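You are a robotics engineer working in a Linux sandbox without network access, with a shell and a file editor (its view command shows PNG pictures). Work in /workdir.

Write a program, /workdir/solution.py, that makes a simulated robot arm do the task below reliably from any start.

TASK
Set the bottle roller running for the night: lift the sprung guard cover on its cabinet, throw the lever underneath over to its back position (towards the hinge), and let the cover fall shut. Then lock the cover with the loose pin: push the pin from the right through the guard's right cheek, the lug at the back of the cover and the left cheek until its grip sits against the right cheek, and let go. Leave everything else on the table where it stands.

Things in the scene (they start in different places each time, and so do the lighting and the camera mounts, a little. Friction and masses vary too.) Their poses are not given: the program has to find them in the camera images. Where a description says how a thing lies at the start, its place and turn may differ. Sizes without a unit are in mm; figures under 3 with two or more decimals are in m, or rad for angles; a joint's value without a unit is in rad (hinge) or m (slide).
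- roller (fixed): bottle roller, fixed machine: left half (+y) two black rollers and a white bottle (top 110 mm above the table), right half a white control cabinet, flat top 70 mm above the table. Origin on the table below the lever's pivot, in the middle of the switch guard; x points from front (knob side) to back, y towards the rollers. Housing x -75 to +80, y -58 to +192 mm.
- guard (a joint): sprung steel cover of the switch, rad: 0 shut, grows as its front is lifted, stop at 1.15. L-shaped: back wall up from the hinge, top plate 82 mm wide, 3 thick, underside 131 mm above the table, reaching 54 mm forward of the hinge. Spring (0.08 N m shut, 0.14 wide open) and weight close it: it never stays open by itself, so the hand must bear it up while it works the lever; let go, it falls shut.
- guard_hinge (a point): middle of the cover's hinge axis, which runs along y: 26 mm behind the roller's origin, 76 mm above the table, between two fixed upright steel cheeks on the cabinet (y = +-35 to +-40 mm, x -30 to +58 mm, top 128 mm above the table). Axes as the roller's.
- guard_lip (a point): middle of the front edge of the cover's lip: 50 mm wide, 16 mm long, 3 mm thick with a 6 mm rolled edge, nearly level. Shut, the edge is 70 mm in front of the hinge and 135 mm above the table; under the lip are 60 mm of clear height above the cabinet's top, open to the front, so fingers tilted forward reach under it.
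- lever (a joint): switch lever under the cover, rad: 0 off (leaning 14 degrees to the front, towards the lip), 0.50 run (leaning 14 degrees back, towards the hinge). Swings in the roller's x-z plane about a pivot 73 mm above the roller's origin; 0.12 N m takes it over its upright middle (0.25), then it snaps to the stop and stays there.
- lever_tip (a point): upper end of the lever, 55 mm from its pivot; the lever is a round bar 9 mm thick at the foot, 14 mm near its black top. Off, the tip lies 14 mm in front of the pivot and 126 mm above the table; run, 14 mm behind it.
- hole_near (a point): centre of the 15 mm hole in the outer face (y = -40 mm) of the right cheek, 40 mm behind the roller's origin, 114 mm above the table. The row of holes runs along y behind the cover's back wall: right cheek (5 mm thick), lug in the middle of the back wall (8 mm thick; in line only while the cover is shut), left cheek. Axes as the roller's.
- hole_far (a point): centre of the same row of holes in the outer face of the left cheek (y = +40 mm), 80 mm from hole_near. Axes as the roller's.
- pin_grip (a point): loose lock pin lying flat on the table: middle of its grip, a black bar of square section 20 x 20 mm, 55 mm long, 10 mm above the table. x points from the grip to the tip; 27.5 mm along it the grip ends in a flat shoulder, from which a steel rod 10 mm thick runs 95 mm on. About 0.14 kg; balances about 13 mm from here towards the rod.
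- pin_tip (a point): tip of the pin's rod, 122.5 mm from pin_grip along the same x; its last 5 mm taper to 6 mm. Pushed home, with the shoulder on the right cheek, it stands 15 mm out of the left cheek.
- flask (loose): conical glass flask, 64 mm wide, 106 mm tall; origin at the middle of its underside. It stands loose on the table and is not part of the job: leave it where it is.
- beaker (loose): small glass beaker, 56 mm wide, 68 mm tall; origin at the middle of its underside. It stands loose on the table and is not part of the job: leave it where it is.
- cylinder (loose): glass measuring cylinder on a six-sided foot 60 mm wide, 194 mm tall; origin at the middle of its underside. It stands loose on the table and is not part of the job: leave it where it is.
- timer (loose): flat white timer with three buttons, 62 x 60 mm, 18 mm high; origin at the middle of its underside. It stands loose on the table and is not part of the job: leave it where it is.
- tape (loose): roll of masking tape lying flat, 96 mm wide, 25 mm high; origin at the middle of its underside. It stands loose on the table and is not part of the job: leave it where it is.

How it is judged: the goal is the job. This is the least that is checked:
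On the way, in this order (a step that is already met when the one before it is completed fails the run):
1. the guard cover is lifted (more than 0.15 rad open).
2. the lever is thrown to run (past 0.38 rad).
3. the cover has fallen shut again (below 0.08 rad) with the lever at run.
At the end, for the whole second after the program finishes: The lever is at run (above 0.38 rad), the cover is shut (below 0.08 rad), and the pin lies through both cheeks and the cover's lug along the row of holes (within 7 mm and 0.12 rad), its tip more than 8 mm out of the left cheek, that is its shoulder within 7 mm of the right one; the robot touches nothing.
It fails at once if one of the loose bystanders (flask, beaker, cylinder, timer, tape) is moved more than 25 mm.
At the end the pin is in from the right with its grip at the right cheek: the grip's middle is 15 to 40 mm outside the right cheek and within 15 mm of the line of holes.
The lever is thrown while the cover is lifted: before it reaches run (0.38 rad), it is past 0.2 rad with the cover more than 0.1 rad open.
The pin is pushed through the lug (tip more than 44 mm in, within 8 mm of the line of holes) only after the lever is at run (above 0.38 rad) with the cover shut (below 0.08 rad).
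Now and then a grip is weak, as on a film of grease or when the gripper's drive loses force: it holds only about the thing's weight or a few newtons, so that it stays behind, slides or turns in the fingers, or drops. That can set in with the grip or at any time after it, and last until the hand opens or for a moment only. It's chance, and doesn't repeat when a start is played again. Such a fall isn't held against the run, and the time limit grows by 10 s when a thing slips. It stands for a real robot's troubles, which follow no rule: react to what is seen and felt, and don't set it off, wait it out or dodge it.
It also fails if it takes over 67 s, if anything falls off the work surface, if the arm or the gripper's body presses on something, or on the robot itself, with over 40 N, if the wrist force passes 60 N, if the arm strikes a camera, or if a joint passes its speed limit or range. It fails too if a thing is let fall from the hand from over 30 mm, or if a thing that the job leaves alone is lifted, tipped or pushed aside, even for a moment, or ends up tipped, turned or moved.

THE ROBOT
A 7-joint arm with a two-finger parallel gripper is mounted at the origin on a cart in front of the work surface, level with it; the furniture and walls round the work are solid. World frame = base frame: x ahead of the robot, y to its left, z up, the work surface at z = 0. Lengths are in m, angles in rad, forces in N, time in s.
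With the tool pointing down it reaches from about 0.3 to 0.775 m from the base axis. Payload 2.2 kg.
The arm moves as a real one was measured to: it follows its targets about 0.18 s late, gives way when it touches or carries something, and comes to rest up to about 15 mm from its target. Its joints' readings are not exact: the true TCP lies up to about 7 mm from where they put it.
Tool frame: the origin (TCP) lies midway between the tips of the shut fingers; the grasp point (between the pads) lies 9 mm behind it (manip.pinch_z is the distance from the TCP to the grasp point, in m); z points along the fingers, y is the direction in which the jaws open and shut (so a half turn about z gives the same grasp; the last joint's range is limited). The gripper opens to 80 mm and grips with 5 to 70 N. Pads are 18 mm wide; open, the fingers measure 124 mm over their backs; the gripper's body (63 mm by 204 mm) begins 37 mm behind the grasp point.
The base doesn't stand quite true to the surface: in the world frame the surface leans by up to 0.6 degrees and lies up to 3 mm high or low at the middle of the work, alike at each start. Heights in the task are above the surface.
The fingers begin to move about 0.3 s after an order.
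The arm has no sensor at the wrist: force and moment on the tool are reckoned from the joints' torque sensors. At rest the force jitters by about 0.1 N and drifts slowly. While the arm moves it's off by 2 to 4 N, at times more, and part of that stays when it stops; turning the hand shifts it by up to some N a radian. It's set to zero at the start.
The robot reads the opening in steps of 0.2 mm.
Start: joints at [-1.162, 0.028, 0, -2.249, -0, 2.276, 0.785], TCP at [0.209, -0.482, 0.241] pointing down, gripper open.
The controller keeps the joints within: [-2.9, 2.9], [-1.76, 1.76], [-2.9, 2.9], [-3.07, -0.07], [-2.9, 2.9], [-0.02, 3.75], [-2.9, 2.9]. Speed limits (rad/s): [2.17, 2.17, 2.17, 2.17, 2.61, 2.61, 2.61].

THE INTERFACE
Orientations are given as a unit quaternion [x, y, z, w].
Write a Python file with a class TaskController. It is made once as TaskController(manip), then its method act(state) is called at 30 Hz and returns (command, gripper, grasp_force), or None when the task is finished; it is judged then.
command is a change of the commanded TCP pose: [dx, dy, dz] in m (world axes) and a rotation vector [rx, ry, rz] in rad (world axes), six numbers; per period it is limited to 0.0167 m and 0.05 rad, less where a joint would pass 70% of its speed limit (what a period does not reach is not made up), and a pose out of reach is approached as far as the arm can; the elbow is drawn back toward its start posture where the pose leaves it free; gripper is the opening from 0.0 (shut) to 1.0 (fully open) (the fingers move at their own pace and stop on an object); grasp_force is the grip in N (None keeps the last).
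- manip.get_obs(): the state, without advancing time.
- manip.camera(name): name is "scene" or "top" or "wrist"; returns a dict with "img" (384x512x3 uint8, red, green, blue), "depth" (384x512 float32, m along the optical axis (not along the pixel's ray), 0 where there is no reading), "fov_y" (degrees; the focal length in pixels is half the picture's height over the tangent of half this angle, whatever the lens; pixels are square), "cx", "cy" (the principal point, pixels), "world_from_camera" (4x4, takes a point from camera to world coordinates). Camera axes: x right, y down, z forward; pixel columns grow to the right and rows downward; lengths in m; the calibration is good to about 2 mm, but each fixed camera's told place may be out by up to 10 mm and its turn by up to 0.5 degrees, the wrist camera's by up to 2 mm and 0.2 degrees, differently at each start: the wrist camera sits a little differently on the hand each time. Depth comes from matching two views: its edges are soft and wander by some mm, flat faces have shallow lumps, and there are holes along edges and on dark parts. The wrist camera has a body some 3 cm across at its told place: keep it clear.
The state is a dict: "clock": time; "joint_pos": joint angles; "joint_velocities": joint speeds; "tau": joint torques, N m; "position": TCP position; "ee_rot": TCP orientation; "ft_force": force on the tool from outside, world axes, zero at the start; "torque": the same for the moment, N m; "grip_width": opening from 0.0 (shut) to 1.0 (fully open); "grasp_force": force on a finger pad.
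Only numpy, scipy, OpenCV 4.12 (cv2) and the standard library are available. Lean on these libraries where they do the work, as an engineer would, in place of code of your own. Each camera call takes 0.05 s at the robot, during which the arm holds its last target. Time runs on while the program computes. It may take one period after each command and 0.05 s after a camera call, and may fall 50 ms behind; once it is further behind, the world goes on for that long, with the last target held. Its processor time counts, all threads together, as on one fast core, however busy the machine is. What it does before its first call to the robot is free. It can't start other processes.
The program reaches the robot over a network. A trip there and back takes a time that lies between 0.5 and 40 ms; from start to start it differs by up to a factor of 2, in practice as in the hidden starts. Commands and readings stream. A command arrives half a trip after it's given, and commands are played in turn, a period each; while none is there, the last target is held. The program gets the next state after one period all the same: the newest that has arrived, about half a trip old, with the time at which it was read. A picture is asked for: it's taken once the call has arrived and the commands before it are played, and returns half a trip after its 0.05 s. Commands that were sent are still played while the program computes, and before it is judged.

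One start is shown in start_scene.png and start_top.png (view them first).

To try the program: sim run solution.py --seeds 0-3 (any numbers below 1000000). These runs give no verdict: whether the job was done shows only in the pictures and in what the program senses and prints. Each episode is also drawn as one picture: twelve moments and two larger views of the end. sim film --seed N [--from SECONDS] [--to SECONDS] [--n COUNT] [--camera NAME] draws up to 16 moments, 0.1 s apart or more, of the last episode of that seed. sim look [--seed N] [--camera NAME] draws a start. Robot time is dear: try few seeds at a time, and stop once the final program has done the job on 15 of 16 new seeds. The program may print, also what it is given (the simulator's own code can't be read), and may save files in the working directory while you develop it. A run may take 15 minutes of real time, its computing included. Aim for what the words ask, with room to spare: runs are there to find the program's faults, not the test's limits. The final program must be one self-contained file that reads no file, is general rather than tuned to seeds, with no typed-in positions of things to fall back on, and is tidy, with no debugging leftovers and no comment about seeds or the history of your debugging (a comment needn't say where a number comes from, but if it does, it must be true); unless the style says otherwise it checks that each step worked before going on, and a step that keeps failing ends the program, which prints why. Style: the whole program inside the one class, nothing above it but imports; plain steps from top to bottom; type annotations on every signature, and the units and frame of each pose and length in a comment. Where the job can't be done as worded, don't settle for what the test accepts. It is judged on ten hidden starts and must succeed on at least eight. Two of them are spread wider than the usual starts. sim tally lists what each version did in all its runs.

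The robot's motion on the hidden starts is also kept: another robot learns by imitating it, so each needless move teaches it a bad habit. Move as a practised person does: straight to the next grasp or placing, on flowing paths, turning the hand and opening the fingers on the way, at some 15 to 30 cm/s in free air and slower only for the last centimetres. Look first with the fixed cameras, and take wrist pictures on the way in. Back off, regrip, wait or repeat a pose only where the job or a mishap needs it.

View /workdir/start_scene.png

View /workdir/start_top.png

```bash
cd /workdir; ls -la; sim --help; sim run --help; sim look --help; sim film --help; nproc; python3 -c "import numpy, scipy, cv2; print(numpy.__version__, scipy.__version__, cv2.__version__)"; python3 -c "import matplotlib"
```

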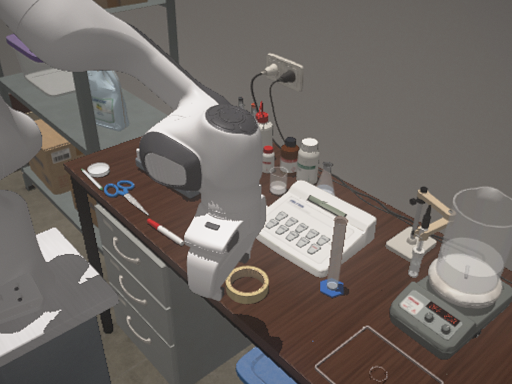

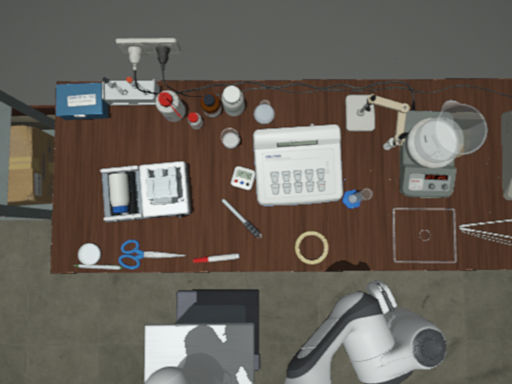

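```text
total 508
drwxr-xr-x  3 agent agent   4096 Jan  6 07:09 .
drwxr-xr-x 23 root  root    4096 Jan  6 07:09 ..
drwxr-xr-x  2 agent agent   4096 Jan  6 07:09 pics
-rw-r--r--  1 agent agent 267226 Jan  1  1970 start_scene.png
-rw-r--r--  1 agent agent 236833 Jan  1  1970 start_top.png
usage: sim [-h] {run,look,film,tally} ...

positional arguments:
  {run,look,film,tally}

options:
  -h, --help            show this help message and exit
usage: sim run [-h] [--seeds SEEDS] [--film] program

positional arguments:
  program

options:
  -h, --help     show this help message and exit
  --seeds SEEDS
  --film
usage: sim look [-h] [--seed SEED] [--camera CAMERA]

options:
  -h, --help       show this help message and exit
  --seed SEED
  --camera CAMERA
usage: sim film [-h] [--seed SEED] [--from START] [--to STOP] [--n N]
                [--camera CAMERA]

options:
  -h, --help       show this help message and exit
  --seed SEED
  --from START
  --to STOP
  --n N
  --camera CAMERA
4
2.3.5 1.16.1 4.12.0
Traceback (most recent call last):
  File "<string>", line 1, in <module>
    import matplotlib
ModuleNotFoundError: No module named 'matplotlib'
```

```bash
cd /workdir; mkdir -p data; cat > grab.py <<'E'
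import numpy as np, pickle, time, os
class TaskController:
    def __init__(s, manip):
        s.m=manip
        print([a for a in dir(manip) if not a.startswith('_')], manip.pinch_z)
    def act(s, st):
        d={n:s.m.camera(n) for n in ('scene','top','wrist')}
        d['st']=st
        k=0
        while os.path.exists(f'/workdir/data/g{k}.pkl'): k+=1
        pickle.dump(d,open(f'/workdir/data/g{k}.pkl','wb'))
        print(k, st)
        for n in ('scene','top','wrist'): print(n,{a:b for a,b in d[n].items() if a not in('img','depth')})
        return None
E
time sim run grab.py --seeds 0; ls data pics; sim look --seed 1; sim look --seed 2 --camera top
```

```text
seed 0: ran (1.56 s, 0.05 s of it while the program computed)
  peaks (forces smoothed over 0.04 s; joint_speed as a share of its limit): {'wrist_N': 0.06, 'joint_speed': 0.0}
  printed:
    ['MotionError', 'camera', 'get_obs', 'pinch_z'] 0.0088
    0 {'clock': 0.0, 'joint_pos': array([-1.16209425e+00,  2.64692074e-02,  1.37760359e-04, -2.24802085e+00,
           -8.31406117e-09,  2.27614801e+00,  7.85409182e-01]), 'joint_velocities': array([-1.91272737e-03, -9.57245712e-04, -1.87067209e-03,  3.81404018e-04,
            9.54736231e-04,  3.34348791e-03, -4.00179108e-06]), 'tau': array([ -0.22488269, -28.93119456,  -0.1638333 ,  20.66277804,
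             0.47629526,   2.20713042,   0.22126989]), 'position': array([ 0.20885535, -0.48206295,  0.24209204]), 'ee_rot': array([ 8.35922507e-01, -5.48846859e-01,  6.93965532e-04,  4.53452186e-04]), 'ft_force': array([0., 0., 0.]), 'torque': array([-0.00156379, -0.00101152, -0.00235219]), 'grasp_force': 0.0, 'grip_width': 1.0002484472049689}
    scene {'fov_y': 40.126301091611424, 'cx': 259.83823120424074, 'cy': 193.22279815473885, 'world_from_camera': array([[ 0.72090623, -0.39498378,  0.56945765, -0.20584486],
           [-0.69254376, -0.37972261,  0.61334646, -0.98570464],
           [-0.02602596, -0.83653963, -0.54728795,  0.82390304],
           [ 0.        ,  0.        ,  0.        ,  1.        ]])}
    top {'fov_y': 44.58016434242771, 'cx': 256.8796040424844, 'cy': 189.54246915063155, 'world_from_camera': array([[-1.94775522e-04, -9.92932817e-01,  1.18677642e-01,
             4.11209334e-01],
           [-9.99999566e-01,  8.53200199e-05, -9.27372570e-04,
            -1.50089063e-01],
           [ 9.10693080e-04, -1.18677771e-01, -9.92932403e-01,
             1.41263733e+00],
           [ 0.00000000e+00,  0.00000000e+00,  0.00000000e+00,
             1.00000000e+00]])}
    wrist {'fov_y': 51.672979708558856, 'cx': 253.89054579327993, 'cy': 193.39548546217117, 'world_from_camera': array([[-9.17309337e-01, -3.76461158e-01, -1.29694166e-01,
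             2.39306698e-01],
           [-3.98175230e-01,  8.67495710e-01,  2.98173909e-01,
            -5.45352412e-01],
           [ 2.58237674e-04,  3.25158715e-01, -9.45659422e-01,
             3.34420529e-01],
           [ 0.00000000e+00,  0.00000000e+00,  0.00000000e+00,
             1.00000000e+00]])}
1 run
data:
g0.pkl

pics:
picture: /workdir/pics/look_1.png
picture: /workdir/pics/look_2.png

real	0m28.287s
user	0m0.027s
sys	0m0.015s
```

```bash
cd /workdir; time sim run grab.py --seeds 1-7 | grep -v '^    ' ; ls data pics; cat > v.py <<'E'
import pickle,cv2,numpy as np,glob
ims=[]
for k in range(8):
    d=pickle.load(open(f'data/g{k}.pkl','rb'))
    ims.append(np.hstack([d['top']['img'],d['scene']['img'],d['wrist']['img']])[:,:,::-1])
    print(d['top']['world_from_camera'][:3,3],d['scene']['world_from_camera'][:3,3],d['wrist']['fov_y'])
cv2.imwrite('a.png',np.vstack(ims[:4]));cv2.imwrite('b.png',np.vstack(ims[4:]))
E
python3 v.py
```

View /workdir/a.png

View /workdir/b.png

View /workdir/pics/look_1.png

```text
seed 1: ran (1.51 s)
  peaks (forces smoothed over 0.04 s; joint_speed as a share of its limit): {'wrist_N': 0.06, 'joint_speed': 0.0}
  printed:
seed 2: ran (1.53 s)
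  peaks (forces smoothed over 0.04 s; joint_speed as a share of its limit): {'wrist_N': 0.06, 'joint_speed': 0.0}
  printed:
seed 3: ran (1.51 s)
  peaks (forces smoothed over 0.04 s; joint_speed as a share of its limit): {'wrist_N': 0.06, 'joint_speed': 0.0}
  printed:
seed 4: ran (1.51 s)
  peaks (forces smoothed over 0.04 s; joint_speed as a share of its limit): {'wrist_N': 0.06, 'joint_speed': 0.0}
  printed:
seed 5: ran (1.5 s)
  peaks (forces smoothed over 0.04 s; joint_speed as a share of its limit): {'wrist_N': 0.06, 'joint_speed': 0.0}
  printed:
seed 6: ran (1.51 s)
  peaks (forces smoothed over 0.04 s; joint_speed as a share of its limit): {'wrist_N': 0.06, 'joint_speed': 0.0}
  printed:
seed 7: ran (1.52 s)
  peaks (forces smoothed over 0.04 s; joint_speed as a share of its limit): {'wrist_N': 0.06, 'joint_speed': 0.0}
  printed:
7 run
data:
g0.pkl
g1.pkl
g2.pkl
g3.pkl
g4.pkl
g5.pkl
g6.pkl
g7.pkl

pics:
look_1.png
look_2.png
[ 0.41120933 -0.15008906  1.41263733] [-0.20584486 -0.98570464  0.82390304] 51.672979708558856
[ 0.39563253 -0.16872303  1.43819258] [-0.21182476 -0.98278454  0.82848821] 51.672979708558856
[ 0.40609376 -0.15926498  1.4049349 ] [-0.18793544 -0.96615074  0.82288233] 51.672979708558856
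[ 0.41045968 -0.16889651  1.43237213] [-0.20100334 -0.97020787  0.83312757] 51.672979708558856
[ 0.40914112 -0.16163582  1.39980472] [-0.19504999 -0.96061985  0.84806906] 51.672979708558856
[ 0.38459303 -0.16219525  1.43081191] [-0.19703076 -0.95551612  0.82358795] 51.672979708558856
[ 0.39057716 -0.17992273  1.43460355] [-0.18735605 -0.95447862  0.84883688] 51.672979708558856
[ 0.40642423 -0.15245196  1.40269826] [-0.22080525 -0.97573021  0.81823886] 51.672979708558856

real	0m30.778s
user	0m0.043s
sys	0m0.019s
```

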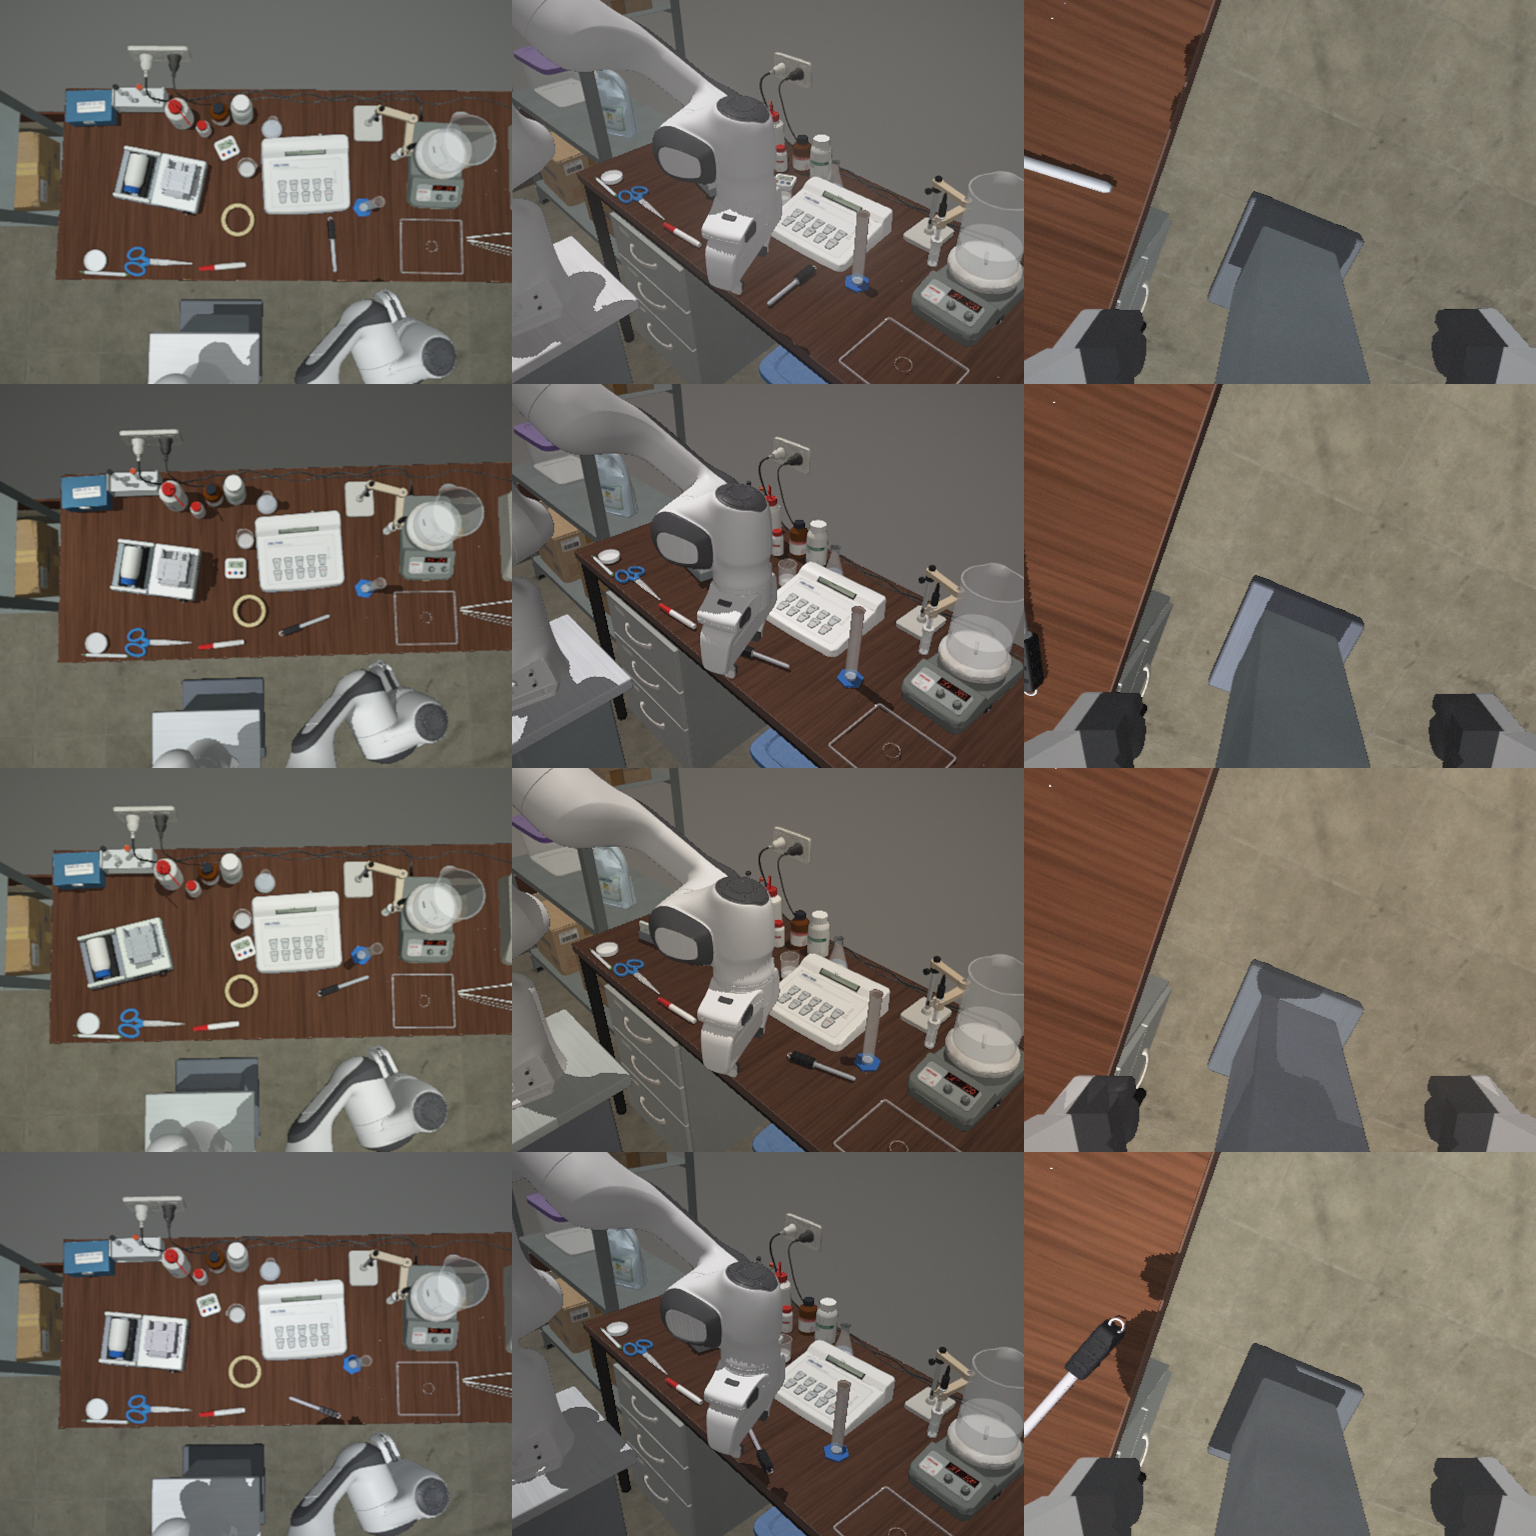

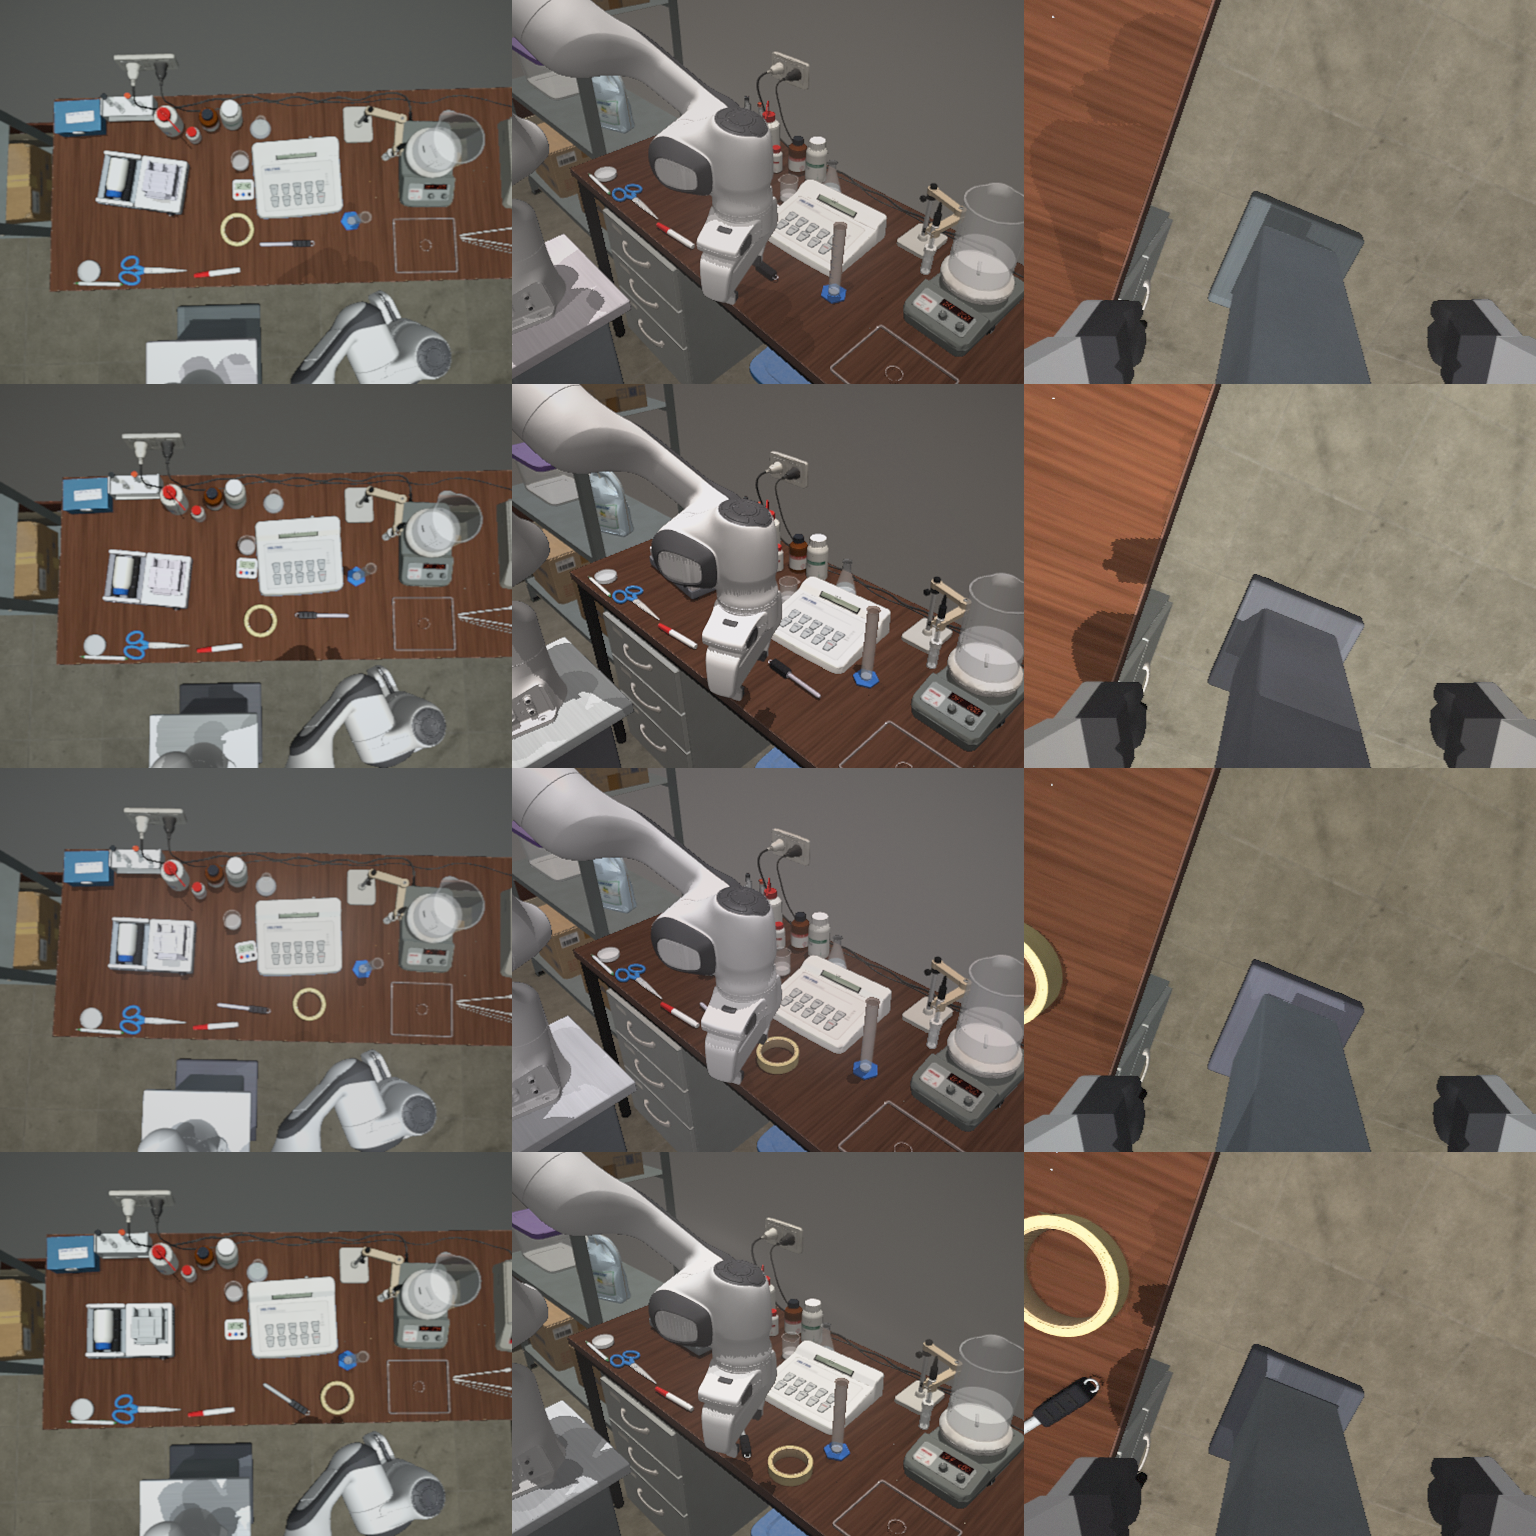

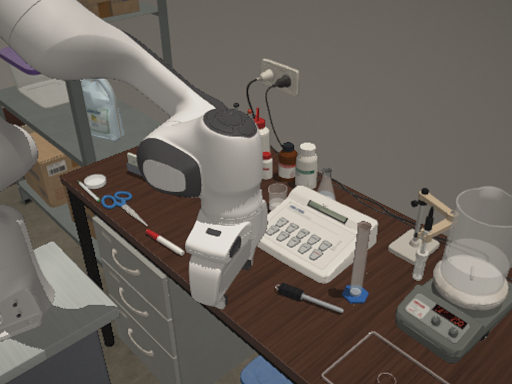

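```bash
cd /workdir; cat > u.py <<'E'
import pickle,cv2,numpy as np
from scipy.spatial.transform import Rotation as R
def cloud(c):
    h,w=c['depth'].shape; f=h/2/np.tan(np.radians(c['fov_y'])/2)
    u,v=np.meshgrid(np.arange(w),np.arange(h)); z=c['depth']
    P=np.stack([(u-c['cx'])/f*z,(v-c['cy'])/f*z,z],-1); T=c['world_from_camera']
    return P@T[:3,:3].T+T[:3,3], z>0
def hcol(z,ok,lo,hi):
    im=cv2.applyColorMap(np.clip((z-lo)/(hi-lo)*255,0,255).astype(np.uint8),cv2.COLORMAP_TURBO); im[~ok]=0; return im
E
cat > v.py <<'E'
from u import *
ims=[]
for k in (0,2,3):
    d=pickle.load(open(f'data/g{k}.pkl','rb'))
    P,ok=cloud(d['top'])
    im=np.hstack([d['top']['img'][100:300,70:390,::-1],hcol(P[...,2],ok,-.02,.15)[100:300,70:390]])
    ims.append(cv2.resize(im,None,fx=2.6,fy=2.6,interpolation=cv2.INTER_NEAREST))
cv2.imwrite('a.png',np.vstack(ims))
for k in range(8):
    d=pickle.load(open(f'data/g{k}.pkl','rb'));s=d['st']
    T=np.eye(4);T[:3,:3]=R.from_quat(s['ee_rot']).as_matrix();T[:3,3]=s['position']
    print(np.round(np.linalg.inv(T)@d['wrist']['world_from_camera'],4)[:3])
print(T)
d=pickle.load(open(f'data/g0.pkl','rb'));P,ok=cloud(d['top'])
for u,v in [(183,178),(331,228),(360,207),(300,180),(200,268),(135,262),(247,168),(237,220),(200,280),(200,90),(240,108),(180,112),(300,145),(380,202)]: print(u,v,P[v,u].round(3))
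E
python3 v.py
```

View /workdir/a.png

```text
[[ 7.000e-04 -9.451e-01 -3.267e-01  7.030e-02]
 [ 1.000e+00  6.000e-04  5.000e-04 -2.800e-03]
 [-3.000e-04 -3.267e-01  9.451e-01 -9.220e-02]]
[[ 7.000e-04 -9.451e-01 -3.267e-01  7.030e-02]
 [ 1.000e+00  6.000e-04  5.000e-04 -2.800e-03]
 [-3.000e-04 -3.267e-01  9.451e-01 -9.220e-02]]
[[ 7.000e-04 -9.451e-01 -3.267e-01  7.030e-02]
 [ 1.000e+00  6.000e-04  5.000e-04 -2.800e-03]
 [-3.000e-04 -3.267e-01  9.451e-01 -9.220e-02]]
[[ 7.000e-04 -9.451e-01 -3.267e-01  7.030e-02]
 [ 1.000e+00  6.000e-04  5.000e-04 -2.800e-03]
 [-3.000e-04 -3.267e-01  9.451e-01 -9.220e-02]]
[[ 7.000e-04 -9.451e-01 -3.267e-01  7.030e-02]
 [ 1.000e+00  6.000e-04  5.000e-04 -2.800e-03]
 [-3.000e-04 -3.267e-01  9.451e-01 -9.220e-02]]
[[ 7.000e-04 -9.451e-01 -3.267e-01  7.030e-02]
 [ 1.000e+00  6.000e-04  5.000e-04 -2.800e-03]
 [-3.000e-04 -3.267e-01  9.451e-01 -9.220e-02]]
[[ 7.000e-04 -9.451e-01 -3.267e-01  7.030e-02]
 [ 1.000e+00  6.000e-04  5.000e-04 -2.800e-03]
 [-3.000e-04 -3.267e-01  9.451e-01 -9.220e-02]]
[[ 7.000e-04 -9.451e-01 -3.267e-01  7.030e-02]
 [ 1.000e+00  6.000e-04  5.000e-04 -2.800e-03]
 [-3.000e-04 -3.267e-01  9.451e-01 -9.220e-02]]
[[ 3.97534388e-01 -9.17587039e-01  6.59590272e-04  2.08850350e-01]
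 [-9.17585800e-01 -3.97534935e-01 -1.50822646e-03 -4.82060576e-01]
 [ 1.64613923e-03 -5.65878362e-06 -9.99998645e-01  2.42084080e-01]
 [ 0.00000000e+00  0.00000000e+00  0.00000000e+00  1.00000000e+00]]
183 178 [0.595 0.051 0.145]
331 228 [ 0.463 -0.371  0.024]
360 207 [ 0.524 -0.455  0.038]
300 180 [ 0.602 -0.278  0.05 ]
200 268 [0.346 0.016 0.018]
135 262 [0.363 0.208 0.017]
247 168 [ 0.64  -0.122  0.036]
237 220 [ 0.487 -0.092  0.011]
200 280 [ 0.411 -0.15   1.413]
200 90 [0.891 0.025 0.004]
240 108 [ 0.793 -0.104  0.138]
180 112 [0.776 0.06  0.159]
300 145 [ 0.7   -0.276  0.082]
380 202 [ 0.527 -0.48   0.167]
```

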